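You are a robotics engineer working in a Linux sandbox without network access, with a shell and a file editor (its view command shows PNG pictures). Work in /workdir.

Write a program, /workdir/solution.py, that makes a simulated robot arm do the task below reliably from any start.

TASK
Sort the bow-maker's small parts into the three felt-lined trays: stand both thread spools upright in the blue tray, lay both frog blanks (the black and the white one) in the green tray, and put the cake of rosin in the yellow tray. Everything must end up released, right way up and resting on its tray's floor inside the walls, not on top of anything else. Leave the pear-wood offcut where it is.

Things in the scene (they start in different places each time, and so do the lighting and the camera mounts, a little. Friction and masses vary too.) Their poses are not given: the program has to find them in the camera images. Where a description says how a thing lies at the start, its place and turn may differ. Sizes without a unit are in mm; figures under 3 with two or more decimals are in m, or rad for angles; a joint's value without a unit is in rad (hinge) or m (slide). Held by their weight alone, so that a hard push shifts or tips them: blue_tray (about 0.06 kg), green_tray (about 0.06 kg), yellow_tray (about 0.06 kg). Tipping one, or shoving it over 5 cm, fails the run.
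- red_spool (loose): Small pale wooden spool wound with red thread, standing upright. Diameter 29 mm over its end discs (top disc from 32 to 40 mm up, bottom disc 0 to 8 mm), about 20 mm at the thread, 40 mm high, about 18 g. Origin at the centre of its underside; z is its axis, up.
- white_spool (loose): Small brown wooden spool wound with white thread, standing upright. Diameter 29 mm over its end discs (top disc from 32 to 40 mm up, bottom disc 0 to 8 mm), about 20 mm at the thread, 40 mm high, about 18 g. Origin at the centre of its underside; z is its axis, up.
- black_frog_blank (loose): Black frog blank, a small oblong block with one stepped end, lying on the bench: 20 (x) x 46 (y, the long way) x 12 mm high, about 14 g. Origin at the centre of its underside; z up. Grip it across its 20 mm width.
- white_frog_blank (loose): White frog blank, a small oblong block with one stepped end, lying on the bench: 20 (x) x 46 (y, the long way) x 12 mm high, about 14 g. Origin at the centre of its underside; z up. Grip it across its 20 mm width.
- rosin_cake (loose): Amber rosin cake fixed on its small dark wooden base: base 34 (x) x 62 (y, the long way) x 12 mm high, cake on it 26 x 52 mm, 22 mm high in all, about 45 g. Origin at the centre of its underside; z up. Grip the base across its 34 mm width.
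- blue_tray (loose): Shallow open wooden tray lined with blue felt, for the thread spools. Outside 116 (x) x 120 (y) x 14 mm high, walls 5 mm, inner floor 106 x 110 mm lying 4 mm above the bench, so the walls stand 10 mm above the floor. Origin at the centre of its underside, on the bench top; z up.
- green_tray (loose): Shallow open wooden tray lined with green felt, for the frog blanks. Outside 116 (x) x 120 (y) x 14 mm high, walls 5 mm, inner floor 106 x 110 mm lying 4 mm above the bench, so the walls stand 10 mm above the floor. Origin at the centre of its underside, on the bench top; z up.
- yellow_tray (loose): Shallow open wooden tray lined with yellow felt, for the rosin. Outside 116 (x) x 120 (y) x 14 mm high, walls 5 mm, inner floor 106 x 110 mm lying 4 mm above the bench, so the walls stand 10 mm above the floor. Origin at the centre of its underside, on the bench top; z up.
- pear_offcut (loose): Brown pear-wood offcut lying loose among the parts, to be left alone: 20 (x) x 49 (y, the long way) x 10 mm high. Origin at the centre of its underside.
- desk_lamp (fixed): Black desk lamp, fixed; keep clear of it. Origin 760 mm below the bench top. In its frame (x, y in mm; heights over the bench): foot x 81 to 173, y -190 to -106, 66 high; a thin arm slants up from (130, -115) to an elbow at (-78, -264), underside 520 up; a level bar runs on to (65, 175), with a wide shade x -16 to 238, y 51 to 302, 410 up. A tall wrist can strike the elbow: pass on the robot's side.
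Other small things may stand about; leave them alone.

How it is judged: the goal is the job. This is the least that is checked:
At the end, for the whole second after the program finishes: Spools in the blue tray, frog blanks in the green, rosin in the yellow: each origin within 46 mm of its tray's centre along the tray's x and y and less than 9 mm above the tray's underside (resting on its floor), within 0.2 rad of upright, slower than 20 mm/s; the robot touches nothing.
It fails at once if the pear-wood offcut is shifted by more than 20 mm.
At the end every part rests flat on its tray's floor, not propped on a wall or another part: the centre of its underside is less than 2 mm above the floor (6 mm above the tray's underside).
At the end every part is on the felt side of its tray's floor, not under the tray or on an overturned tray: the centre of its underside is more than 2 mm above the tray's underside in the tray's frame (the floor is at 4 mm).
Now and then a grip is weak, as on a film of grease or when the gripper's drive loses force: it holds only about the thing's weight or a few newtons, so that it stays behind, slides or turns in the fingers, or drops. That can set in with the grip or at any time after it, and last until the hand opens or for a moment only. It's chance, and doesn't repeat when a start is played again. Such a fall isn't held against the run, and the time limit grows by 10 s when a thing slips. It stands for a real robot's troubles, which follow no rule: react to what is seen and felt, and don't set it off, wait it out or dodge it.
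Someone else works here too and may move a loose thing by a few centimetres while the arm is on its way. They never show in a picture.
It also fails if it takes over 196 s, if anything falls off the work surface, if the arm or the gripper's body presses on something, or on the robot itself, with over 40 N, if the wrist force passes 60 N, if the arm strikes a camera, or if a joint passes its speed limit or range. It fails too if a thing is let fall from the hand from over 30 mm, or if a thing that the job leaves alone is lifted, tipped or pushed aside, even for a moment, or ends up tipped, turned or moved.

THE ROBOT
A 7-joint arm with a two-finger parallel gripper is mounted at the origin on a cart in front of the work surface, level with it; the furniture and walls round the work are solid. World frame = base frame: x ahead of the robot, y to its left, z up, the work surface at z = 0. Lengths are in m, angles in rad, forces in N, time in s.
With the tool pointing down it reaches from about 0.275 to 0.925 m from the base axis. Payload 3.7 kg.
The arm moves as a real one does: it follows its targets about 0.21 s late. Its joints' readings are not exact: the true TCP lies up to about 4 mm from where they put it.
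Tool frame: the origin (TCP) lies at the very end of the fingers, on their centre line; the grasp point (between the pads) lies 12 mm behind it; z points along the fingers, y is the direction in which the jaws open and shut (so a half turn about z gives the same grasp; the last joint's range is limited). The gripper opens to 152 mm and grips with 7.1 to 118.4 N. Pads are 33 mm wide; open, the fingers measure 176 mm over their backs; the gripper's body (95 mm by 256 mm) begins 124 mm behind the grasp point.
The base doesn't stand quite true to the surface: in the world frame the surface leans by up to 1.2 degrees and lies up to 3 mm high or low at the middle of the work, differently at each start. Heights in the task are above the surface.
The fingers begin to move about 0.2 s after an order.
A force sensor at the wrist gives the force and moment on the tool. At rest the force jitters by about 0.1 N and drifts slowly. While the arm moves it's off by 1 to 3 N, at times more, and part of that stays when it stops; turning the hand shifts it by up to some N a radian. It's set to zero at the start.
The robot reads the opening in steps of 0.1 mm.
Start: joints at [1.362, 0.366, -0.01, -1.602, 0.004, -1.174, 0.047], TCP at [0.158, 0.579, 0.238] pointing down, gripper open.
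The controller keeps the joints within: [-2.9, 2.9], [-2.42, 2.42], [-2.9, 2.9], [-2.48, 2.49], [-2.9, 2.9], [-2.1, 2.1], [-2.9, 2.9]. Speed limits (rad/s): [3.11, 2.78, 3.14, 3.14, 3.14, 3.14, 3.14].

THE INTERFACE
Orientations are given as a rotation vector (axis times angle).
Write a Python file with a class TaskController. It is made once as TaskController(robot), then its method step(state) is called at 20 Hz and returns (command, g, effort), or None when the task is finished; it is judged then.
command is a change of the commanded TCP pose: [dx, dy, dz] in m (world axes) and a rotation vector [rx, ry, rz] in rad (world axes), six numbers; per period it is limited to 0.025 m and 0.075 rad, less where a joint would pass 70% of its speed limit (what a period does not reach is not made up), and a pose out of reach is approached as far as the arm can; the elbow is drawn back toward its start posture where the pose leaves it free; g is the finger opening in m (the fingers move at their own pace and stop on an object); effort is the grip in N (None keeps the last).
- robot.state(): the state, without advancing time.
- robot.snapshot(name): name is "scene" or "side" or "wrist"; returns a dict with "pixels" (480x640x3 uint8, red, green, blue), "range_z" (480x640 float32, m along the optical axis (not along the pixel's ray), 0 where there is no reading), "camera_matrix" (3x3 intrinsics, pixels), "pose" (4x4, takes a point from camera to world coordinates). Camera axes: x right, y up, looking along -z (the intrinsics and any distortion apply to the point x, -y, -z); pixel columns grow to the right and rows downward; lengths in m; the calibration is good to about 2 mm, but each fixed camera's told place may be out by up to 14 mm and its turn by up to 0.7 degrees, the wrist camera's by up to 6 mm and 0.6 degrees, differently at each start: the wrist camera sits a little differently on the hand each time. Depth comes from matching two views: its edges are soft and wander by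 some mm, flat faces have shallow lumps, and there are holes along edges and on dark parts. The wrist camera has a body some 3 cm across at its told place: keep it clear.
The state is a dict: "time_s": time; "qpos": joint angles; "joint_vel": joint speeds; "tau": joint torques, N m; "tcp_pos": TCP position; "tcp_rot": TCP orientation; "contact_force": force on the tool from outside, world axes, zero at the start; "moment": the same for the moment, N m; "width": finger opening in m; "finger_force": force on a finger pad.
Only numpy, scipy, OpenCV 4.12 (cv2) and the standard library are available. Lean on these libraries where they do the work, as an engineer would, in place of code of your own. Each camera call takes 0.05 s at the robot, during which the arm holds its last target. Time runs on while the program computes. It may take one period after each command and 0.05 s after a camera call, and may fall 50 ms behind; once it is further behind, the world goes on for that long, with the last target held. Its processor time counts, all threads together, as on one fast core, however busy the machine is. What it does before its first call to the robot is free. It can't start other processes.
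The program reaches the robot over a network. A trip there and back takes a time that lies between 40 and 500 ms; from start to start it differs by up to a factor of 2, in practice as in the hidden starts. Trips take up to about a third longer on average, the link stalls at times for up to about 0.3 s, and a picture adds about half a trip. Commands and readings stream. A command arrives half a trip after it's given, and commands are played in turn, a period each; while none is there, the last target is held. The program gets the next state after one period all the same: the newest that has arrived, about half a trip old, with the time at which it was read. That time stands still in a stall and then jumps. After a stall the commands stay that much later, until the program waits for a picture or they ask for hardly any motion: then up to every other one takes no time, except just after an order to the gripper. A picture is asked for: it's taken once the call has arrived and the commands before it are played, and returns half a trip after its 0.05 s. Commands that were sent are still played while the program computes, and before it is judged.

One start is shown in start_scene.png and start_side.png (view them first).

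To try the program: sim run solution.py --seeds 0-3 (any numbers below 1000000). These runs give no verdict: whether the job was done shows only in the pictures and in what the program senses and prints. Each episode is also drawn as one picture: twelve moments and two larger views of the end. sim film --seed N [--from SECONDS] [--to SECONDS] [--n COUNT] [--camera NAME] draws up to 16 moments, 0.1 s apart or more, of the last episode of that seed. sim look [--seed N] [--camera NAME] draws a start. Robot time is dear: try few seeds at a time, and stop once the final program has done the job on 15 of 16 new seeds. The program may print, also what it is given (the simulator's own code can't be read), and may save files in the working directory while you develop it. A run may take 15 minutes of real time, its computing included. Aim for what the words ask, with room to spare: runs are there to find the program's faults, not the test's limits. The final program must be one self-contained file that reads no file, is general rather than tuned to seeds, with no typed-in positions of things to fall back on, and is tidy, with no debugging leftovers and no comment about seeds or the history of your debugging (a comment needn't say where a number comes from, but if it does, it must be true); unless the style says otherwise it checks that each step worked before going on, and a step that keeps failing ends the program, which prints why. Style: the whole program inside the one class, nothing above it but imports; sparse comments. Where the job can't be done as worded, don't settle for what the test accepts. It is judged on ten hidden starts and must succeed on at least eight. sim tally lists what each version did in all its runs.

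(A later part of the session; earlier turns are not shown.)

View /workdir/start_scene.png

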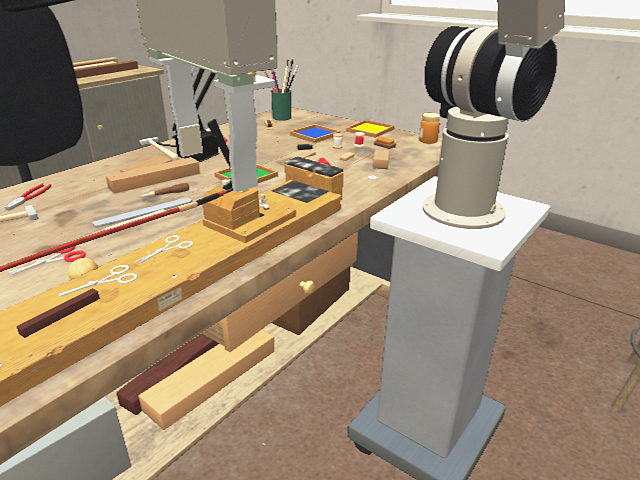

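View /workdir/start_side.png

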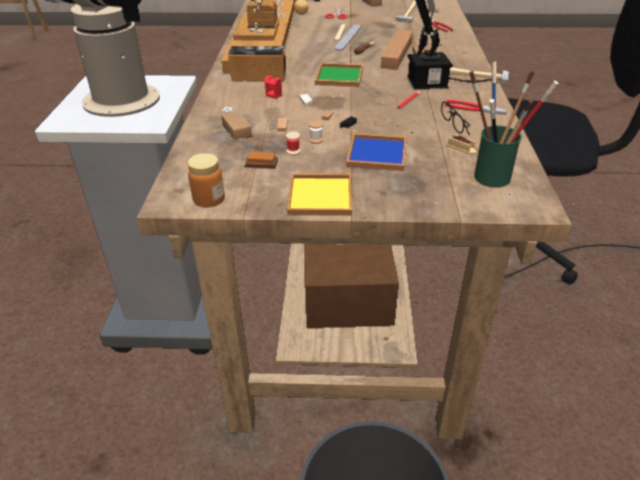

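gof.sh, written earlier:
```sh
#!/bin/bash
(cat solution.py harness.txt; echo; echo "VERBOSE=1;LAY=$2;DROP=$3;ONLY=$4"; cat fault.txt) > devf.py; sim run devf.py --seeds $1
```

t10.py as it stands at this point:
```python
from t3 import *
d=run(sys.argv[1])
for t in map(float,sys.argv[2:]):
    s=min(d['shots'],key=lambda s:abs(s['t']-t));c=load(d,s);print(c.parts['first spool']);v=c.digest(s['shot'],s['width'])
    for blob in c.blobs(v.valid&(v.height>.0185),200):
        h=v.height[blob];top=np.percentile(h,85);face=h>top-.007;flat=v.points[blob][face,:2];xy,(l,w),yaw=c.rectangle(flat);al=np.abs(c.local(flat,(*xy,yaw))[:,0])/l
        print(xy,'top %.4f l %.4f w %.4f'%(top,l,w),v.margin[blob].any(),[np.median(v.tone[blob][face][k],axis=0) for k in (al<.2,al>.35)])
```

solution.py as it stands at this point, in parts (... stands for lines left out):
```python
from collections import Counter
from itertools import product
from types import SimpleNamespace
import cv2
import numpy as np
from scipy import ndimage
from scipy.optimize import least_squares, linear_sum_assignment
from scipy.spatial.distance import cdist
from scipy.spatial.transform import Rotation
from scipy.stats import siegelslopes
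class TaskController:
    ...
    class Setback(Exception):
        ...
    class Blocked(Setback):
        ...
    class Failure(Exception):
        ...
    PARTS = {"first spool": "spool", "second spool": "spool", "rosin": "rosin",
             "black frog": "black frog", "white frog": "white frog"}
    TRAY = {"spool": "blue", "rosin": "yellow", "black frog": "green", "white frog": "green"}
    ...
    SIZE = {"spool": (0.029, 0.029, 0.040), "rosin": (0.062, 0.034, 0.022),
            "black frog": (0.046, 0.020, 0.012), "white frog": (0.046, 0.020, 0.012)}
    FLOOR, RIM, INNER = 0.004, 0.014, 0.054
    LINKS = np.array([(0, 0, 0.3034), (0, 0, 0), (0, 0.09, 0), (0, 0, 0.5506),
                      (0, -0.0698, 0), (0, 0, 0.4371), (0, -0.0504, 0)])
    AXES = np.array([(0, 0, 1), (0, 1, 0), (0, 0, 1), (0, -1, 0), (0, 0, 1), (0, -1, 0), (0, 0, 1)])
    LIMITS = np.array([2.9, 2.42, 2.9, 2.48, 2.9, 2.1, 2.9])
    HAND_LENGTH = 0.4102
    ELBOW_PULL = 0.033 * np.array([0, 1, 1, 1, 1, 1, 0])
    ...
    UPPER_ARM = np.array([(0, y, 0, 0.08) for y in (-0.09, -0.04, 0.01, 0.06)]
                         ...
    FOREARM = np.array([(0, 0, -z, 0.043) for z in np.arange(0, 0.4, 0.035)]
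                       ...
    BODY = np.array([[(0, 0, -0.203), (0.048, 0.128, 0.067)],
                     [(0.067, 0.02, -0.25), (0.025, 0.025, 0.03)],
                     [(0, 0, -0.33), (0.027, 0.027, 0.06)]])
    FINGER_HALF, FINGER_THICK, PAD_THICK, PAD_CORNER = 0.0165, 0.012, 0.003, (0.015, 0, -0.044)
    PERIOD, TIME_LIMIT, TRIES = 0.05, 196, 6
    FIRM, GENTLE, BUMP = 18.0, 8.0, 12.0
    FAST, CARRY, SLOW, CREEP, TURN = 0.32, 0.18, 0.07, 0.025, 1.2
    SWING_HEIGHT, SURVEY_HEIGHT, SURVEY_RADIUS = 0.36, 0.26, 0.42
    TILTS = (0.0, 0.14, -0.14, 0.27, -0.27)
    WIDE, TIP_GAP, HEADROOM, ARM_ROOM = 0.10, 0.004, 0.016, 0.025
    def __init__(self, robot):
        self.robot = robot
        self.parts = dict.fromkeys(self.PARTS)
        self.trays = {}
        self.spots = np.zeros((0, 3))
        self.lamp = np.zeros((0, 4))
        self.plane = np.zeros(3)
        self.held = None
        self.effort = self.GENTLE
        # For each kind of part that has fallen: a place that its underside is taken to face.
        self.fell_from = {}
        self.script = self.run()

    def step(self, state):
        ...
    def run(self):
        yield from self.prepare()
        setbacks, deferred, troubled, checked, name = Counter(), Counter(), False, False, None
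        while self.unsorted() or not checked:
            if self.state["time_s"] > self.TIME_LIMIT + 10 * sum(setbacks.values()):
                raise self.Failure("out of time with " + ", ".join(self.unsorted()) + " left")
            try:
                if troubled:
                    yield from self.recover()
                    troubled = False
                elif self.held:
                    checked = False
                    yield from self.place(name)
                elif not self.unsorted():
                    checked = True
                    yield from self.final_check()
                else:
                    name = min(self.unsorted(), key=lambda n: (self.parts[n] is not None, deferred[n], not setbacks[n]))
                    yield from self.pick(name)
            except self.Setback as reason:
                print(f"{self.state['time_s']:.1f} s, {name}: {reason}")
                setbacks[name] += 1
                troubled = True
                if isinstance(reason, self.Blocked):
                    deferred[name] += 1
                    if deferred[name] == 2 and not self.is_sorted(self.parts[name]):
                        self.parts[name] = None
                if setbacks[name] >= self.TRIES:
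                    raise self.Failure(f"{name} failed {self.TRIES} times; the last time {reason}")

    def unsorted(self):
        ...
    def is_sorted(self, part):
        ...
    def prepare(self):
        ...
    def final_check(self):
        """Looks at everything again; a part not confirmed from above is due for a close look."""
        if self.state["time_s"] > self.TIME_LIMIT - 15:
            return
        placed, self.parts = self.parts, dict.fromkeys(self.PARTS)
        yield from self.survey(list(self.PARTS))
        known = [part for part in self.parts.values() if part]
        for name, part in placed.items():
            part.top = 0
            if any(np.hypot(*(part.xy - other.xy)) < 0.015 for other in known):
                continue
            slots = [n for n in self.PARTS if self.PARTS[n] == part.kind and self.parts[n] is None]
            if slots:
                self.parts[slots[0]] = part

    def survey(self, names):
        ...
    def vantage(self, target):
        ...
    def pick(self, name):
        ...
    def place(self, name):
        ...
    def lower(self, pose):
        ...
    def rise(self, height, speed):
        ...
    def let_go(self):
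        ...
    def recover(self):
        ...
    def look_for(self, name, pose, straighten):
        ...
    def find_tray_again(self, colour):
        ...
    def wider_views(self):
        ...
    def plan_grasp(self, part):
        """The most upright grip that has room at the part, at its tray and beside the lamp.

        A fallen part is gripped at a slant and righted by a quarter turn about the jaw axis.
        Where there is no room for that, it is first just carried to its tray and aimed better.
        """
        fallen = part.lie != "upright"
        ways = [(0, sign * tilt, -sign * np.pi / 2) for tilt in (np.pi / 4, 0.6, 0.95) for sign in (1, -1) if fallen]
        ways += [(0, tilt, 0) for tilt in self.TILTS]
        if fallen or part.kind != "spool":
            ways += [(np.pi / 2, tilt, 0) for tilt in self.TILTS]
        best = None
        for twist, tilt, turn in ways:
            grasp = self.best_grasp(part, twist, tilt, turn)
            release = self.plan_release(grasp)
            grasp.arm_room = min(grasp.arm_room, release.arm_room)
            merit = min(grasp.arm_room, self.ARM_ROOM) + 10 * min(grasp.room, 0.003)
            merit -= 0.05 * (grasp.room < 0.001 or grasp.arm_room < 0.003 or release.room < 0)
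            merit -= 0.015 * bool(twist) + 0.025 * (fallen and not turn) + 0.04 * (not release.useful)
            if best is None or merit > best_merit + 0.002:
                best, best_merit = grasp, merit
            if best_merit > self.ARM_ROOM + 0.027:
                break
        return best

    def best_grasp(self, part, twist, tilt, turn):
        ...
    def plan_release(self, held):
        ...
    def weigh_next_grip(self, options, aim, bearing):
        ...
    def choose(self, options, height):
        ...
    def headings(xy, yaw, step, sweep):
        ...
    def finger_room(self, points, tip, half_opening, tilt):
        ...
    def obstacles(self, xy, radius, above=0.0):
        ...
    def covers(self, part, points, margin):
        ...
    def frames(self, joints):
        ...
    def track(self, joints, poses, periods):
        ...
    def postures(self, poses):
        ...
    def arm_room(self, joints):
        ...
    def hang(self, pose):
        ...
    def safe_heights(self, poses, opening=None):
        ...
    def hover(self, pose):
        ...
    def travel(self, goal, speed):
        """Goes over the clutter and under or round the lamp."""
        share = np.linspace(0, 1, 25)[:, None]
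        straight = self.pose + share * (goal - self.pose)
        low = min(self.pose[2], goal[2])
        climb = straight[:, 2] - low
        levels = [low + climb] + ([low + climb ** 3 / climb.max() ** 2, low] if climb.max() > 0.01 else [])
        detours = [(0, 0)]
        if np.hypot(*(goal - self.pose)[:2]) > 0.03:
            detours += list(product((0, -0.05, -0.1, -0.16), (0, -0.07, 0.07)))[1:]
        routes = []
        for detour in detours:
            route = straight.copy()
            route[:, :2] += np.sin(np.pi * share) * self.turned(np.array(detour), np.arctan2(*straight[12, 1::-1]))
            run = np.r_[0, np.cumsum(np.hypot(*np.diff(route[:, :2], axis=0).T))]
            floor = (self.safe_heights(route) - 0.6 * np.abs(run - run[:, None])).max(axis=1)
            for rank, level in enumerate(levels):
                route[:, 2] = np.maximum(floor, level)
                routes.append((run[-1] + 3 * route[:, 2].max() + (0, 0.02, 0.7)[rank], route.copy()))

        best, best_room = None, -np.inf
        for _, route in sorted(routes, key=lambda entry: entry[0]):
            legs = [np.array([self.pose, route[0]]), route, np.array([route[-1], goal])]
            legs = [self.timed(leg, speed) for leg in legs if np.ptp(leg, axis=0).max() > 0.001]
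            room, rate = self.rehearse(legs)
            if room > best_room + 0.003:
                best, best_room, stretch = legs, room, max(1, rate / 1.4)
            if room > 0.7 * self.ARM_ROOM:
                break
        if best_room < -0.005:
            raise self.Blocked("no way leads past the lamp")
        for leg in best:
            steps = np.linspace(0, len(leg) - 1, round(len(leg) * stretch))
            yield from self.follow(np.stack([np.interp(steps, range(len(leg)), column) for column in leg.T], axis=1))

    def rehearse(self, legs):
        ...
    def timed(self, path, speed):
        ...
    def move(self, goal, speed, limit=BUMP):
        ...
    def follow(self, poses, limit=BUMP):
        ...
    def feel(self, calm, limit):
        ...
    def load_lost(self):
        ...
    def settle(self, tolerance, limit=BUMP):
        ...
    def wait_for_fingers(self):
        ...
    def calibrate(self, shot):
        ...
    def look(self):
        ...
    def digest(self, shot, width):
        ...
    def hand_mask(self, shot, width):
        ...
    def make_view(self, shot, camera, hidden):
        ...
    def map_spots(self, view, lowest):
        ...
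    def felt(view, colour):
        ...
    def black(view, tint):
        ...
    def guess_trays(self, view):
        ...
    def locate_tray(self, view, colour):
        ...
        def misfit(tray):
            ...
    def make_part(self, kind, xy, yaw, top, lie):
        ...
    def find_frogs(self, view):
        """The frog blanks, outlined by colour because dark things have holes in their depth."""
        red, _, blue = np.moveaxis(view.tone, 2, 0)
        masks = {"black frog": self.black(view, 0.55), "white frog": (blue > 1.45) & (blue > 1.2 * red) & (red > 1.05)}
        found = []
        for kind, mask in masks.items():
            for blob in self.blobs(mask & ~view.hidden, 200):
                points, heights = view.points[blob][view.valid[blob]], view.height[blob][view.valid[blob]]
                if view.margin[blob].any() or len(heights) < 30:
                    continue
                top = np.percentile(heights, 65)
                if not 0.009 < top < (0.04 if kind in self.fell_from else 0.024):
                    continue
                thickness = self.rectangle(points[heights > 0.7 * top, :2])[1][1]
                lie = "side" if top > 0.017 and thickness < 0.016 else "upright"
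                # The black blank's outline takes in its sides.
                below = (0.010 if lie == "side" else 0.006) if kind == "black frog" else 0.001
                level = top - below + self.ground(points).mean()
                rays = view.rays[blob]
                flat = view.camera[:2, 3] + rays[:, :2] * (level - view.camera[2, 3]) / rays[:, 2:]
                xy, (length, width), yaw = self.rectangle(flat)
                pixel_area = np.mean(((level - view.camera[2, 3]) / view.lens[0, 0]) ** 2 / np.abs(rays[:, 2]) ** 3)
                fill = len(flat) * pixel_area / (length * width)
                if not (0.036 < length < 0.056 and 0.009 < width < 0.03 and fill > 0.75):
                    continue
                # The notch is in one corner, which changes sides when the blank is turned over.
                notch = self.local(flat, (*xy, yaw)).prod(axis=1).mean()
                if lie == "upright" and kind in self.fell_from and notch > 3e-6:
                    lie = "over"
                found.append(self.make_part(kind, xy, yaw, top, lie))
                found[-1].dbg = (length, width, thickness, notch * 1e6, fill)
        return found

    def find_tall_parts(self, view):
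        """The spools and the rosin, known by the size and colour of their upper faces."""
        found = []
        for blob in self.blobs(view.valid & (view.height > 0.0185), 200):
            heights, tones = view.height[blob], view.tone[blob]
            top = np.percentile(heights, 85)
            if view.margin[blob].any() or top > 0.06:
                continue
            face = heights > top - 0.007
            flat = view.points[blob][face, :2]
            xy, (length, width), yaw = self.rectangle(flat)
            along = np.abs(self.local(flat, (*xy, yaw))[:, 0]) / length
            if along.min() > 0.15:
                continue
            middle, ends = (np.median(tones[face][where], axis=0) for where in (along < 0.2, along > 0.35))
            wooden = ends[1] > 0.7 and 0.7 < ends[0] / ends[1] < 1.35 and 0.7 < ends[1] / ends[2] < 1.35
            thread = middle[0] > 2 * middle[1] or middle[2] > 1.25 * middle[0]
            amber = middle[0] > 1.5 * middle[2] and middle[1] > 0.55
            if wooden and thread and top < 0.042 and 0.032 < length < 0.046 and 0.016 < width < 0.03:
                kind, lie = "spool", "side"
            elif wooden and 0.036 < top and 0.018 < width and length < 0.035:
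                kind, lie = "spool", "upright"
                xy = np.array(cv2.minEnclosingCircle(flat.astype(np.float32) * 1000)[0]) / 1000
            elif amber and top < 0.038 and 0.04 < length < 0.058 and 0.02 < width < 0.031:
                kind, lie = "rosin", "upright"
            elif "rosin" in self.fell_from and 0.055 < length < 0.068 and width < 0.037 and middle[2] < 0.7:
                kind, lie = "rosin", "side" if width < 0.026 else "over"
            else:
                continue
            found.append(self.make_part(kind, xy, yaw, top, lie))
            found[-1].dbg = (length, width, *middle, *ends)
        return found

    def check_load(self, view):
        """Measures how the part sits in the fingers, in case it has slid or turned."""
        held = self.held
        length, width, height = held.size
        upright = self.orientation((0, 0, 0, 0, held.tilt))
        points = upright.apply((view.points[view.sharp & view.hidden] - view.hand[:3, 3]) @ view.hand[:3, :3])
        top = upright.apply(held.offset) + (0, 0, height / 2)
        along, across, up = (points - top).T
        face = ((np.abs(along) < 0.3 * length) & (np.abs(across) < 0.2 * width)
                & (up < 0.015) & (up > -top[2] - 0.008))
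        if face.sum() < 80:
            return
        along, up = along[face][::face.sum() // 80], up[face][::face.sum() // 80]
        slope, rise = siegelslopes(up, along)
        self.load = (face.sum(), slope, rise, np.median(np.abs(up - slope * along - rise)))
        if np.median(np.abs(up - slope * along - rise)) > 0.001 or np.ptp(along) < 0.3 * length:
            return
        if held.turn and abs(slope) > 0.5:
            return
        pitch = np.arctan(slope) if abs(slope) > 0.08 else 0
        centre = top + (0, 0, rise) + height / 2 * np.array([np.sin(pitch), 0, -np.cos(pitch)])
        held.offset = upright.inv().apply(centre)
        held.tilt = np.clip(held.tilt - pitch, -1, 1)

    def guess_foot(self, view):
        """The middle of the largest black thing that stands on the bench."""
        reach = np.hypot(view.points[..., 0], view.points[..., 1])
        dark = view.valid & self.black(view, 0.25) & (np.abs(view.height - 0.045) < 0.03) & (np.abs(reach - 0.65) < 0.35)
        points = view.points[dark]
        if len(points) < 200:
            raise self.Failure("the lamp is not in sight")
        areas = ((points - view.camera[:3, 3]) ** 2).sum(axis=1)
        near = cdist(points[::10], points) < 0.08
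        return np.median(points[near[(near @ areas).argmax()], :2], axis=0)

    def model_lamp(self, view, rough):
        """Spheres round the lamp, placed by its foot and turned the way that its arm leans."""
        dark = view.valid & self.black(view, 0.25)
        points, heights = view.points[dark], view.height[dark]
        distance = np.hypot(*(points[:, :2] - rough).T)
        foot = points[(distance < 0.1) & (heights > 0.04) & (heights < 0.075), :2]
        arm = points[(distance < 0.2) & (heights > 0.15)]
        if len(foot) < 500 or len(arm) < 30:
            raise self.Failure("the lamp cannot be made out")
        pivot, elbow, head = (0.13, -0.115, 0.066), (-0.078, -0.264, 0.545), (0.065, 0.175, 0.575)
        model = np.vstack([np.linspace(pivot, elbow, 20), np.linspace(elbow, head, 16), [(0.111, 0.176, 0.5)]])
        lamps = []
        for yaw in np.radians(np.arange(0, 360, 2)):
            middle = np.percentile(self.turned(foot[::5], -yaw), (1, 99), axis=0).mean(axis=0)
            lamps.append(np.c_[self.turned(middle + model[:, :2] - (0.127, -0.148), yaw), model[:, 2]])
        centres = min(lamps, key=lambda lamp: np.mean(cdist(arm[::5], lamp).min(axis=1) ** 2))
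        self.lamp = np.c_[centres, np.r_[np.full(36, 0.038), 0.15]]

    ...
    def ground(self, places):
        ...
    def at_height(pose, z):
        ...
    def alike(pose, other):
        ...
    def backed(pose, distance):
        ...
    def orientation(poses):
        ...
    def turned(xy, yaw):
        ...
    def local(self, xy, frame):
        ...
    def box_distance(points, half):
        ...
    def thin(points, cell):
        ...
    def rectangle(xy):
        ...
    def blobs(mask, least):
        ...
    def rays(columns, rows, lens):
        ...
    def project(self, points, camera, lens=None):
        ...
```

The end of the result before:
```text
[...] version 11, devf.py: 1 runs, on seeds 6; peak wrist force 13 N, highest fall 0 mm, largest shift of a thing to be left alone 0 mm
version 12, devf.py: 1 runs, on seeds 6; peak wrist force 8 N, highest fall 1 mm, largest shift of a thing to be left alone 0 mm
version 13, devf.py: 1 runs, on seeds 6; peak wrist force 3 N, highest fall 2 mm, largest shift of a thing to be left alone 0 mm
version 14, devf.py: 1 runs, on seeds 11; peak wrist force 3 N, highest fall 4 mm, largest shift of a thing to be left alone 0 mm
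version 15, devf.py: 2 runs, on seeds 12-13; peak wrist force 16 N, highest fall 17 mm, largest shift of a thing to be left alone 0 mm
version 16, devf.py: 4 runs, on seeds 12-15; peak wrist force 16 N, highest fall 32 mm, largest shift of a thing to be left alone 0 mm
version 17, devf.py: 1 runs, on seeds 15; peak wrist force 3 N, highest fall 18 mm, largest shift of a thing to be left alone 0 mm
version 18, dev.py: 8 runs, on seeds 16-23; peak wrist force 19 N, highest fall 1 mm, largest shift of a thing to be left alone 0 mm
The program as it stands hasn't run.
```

```bash
cd /workdir && cp solution.py sol_v18.py && python3 - <<'E'
exec(open('ed.py').read())
rep("                found[-1].dbg = (length, width, thickness, notch * 1e6, fill)\n","")
rep("            found[-1].dbg = (length, width, *middle, *ends)\n","")
rep("        self.load = (face.sum(), slope, rise, np.median(np.abs(up - slope * along - rise)))\n","")
rep("0.04 * (not release.useful)","0.048 * (not release.useful)")
rep("""        self.spots = np.zeros((0, 3))
        self.lamp = np.zeros((0, 4))
        self.plane = np.zeros(3)
        self.held = None
""","""        # Obstacles: points (x, y, height) on the bench, spheres round the lamp and round tall things.
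        self.spots = np.zeros((0, 3))
        self.lamp = np.zeros((0, 4))
        self.bulk = np.zeros((0, 4))
        self.plane = np.zeros(3)
        self.state = self.home = self.pose = self.rotation = self.opening = self.held = None
        self.lens = self.told_mount = self.mount = None
""")
rep("""            part.top = 0
            if any(np.hypot(*(part.xy - other.xy)) < 0.015 for other in known):
                continue
            slots""","""            if any(np.hypot(*(part.xy - other.xy)) < 0.015 for other in known):
                continue
            # Without a measured height it does not count as sorted.
            part.top = 0
            slots""")
rep("""                    name = min(self.unsorted(), key=lambda n: (self.parts[n] is not None, deferred[n], not setbacks[n]))
""","""                    name = min(self.unsorted(),
                               key=lambda n: (self.parts[n] is not None, deferred[n], not setbacks[n]))
""")
rep("""        dark = view.valid & self.black(view, 0.25) & (np.abs(view.height - 0.045) < 0.03) & (np.abs(reach - 0.65) < 0.35)
        points = view.points[dark]
""","""        dark = view.valid & self.black(view, 0.25) & (np.abs(view.height - 0.045) < 0.03)
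        points = view.points[dark & (np.abs(reach - 0.65) < 0.35)]
""")
rep("""        best = None
        for twist""","""        best, best_merit = None, -np.inf
        for twist""")
rep("if best is None or merit > best_merit + 0.002:","if merit > best_merit + 0.002:")
rep("        best, best_room = None, -np.inf\n","        best, best_room, stretch = None, -np.inf, 1\n")
rep("""        pivot, elbow, head =""","""        # The arm's joints and the shade's middle, in the lamp's own frame.
        pivot, elbow, head =""")
save()
E
awk 'length>120{print FILENAME": "FNR": "length}' solution.py; python3 -m pyflakes solution.py 2>&1 | head; grep -n "#" solution.py; ./gof.sh 15 "{}" "{'first spool':1.0}" "['first spool']" | tail -40
```

```text
33:    # Length, width and height when the right way up.
44:    # Spheres (x, y, z, radius) round the upper arm, from the elbow, and the forearm, from the wrist.
49:    # Boxes (centre, half size) round the gripper's body, the camera and the flange.
66:        # Obstacles: points (x, y, height) on the bench, spheres round the lamp and round tall things.
74:        # For each kind of part that has fallen: a place that its underside is taken to face.
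88:    # ---- The job ----
164:            # Without a measured height it does not count as sorted.
214:        # Easing up while the fingers shut keeps the arm from creeping down onto the part.
219:        # A spool may be caught by its thread, a frog blank short of its pointed end.
350:    # ---- Choosing grips and places ----
414:            # Which way the part's top will face, from the hand's yaw, if it is not upright on release.
514:    # ---- The arm's model ----
564:    # ---- Moving ----
585:            # High enough not to drag the load along if it slides down onto the bench.
634:        # Leaving a tight spot is judged by where it leads.
703:    # ---- Seeing ----
912:                # The black blank's outline takes in its sides.
922:                # The notch is in one corner, which changes sides when the blank is turned over.
1004:        # The arm's joints and the shade's middle, in the lamp's own frame.
1014:    # ---- Geometry ----
seed 15: ran (100.83 s, 8.96 s of it while the program computed)
  peaks (forces smoothed over 0.04 s; joint_speed as a share of its limit): {'wrist_N': 3.19, 'joint_speed': 0.44}
  printed:
    16.4 got first spool [ 0.442 -0.031  0.    -0.262  0.   ] room 0.017 arm 0.035 w 0.0250 f 18.0
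    18.1 s, first spool: it slipped from the fingers
    18.1 release [ 0.472  0.093  0.048 -0.143  0.   ] [ 0.  -0.3  0.3] load 0 w 0.0012
    35.8 got first spool [0.496 0.088 0.011 0.015 0.27 ] room 0.008 arm 0.010 w 0.0265 f 18.0
    39.2 release [ 0.511  0.073  0.012 -0.127  0.27 ] [ 0.  -0.   0.4] load 0 w 0.0269
    42.7 s, first spool: it does not rest properly in its tray
    42.7 release [ 0.493  0.075  0.036 -0.127  0.27 ] [ 0.1 -0.1  0.3] load 0 w 0.1000
    52.3 got first spool [ 0.513  0.073  0.009 -0.155  0.14 ] room 0.008 arm 0.048 w 0.0253 f 16.6
    55.9 release [ 0.502  0.074  0.01  -0.121  0.14 ] [ 0.2 -0.3  0.1] load 0 w 0.0259
    59.4 s, first spool: it does not rest properly in its tray
    59.4 release [ 0.484  0.077  0.031 -0.121  0.14 ] [ 0.3 -0.3  0.2] load 0 w 0.1000
    68.8 s, first spool: it slipped from the fingers
    68.8 release [ 0.502  0.075  0.04  -0.163  0.14 ] [-0.2 -0.2 -0.5] load 0 w 0.0067
    85.1 got first spool [ 0.499  0.079  0.011 -0.132  0.27 ] room 0.015 arm 0.004 w 0.0263 f 17.0
    90.8 release [0.511 0.058 0.011 1.435 0.27 ] [ 0.2  0.1 -0.3] load 0 w 0.0269
    94.3 s, first spool: it does not rest properly in its tray
    94.3 release [0.509 0.04  0.032 1.435 0.27 ] [-0.1  0.2  0.3] load 0 w 0.1000
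    99.4 s, first spool: no way leads past the lamp
    Stopped: first spool failed 6 times; the last time no way leads past the lamp.
    d/r_220774170.pkl lamp room -0.008 at 96.6 elbow [[ 0.579 -0.031]] maxF 3.6
       first spool side [-4. 14.] 30.4;   second spool upright [ 70. 345.] 40.2;   rosin upright [ 23. 123.] 22.4;   black frog upright [ 115. -201.] 11.1;   white frog upright [  71. -285.] 11.4;
seed 15 drawn, picture: /workdir/pics/film_44_15.png
1 run
```

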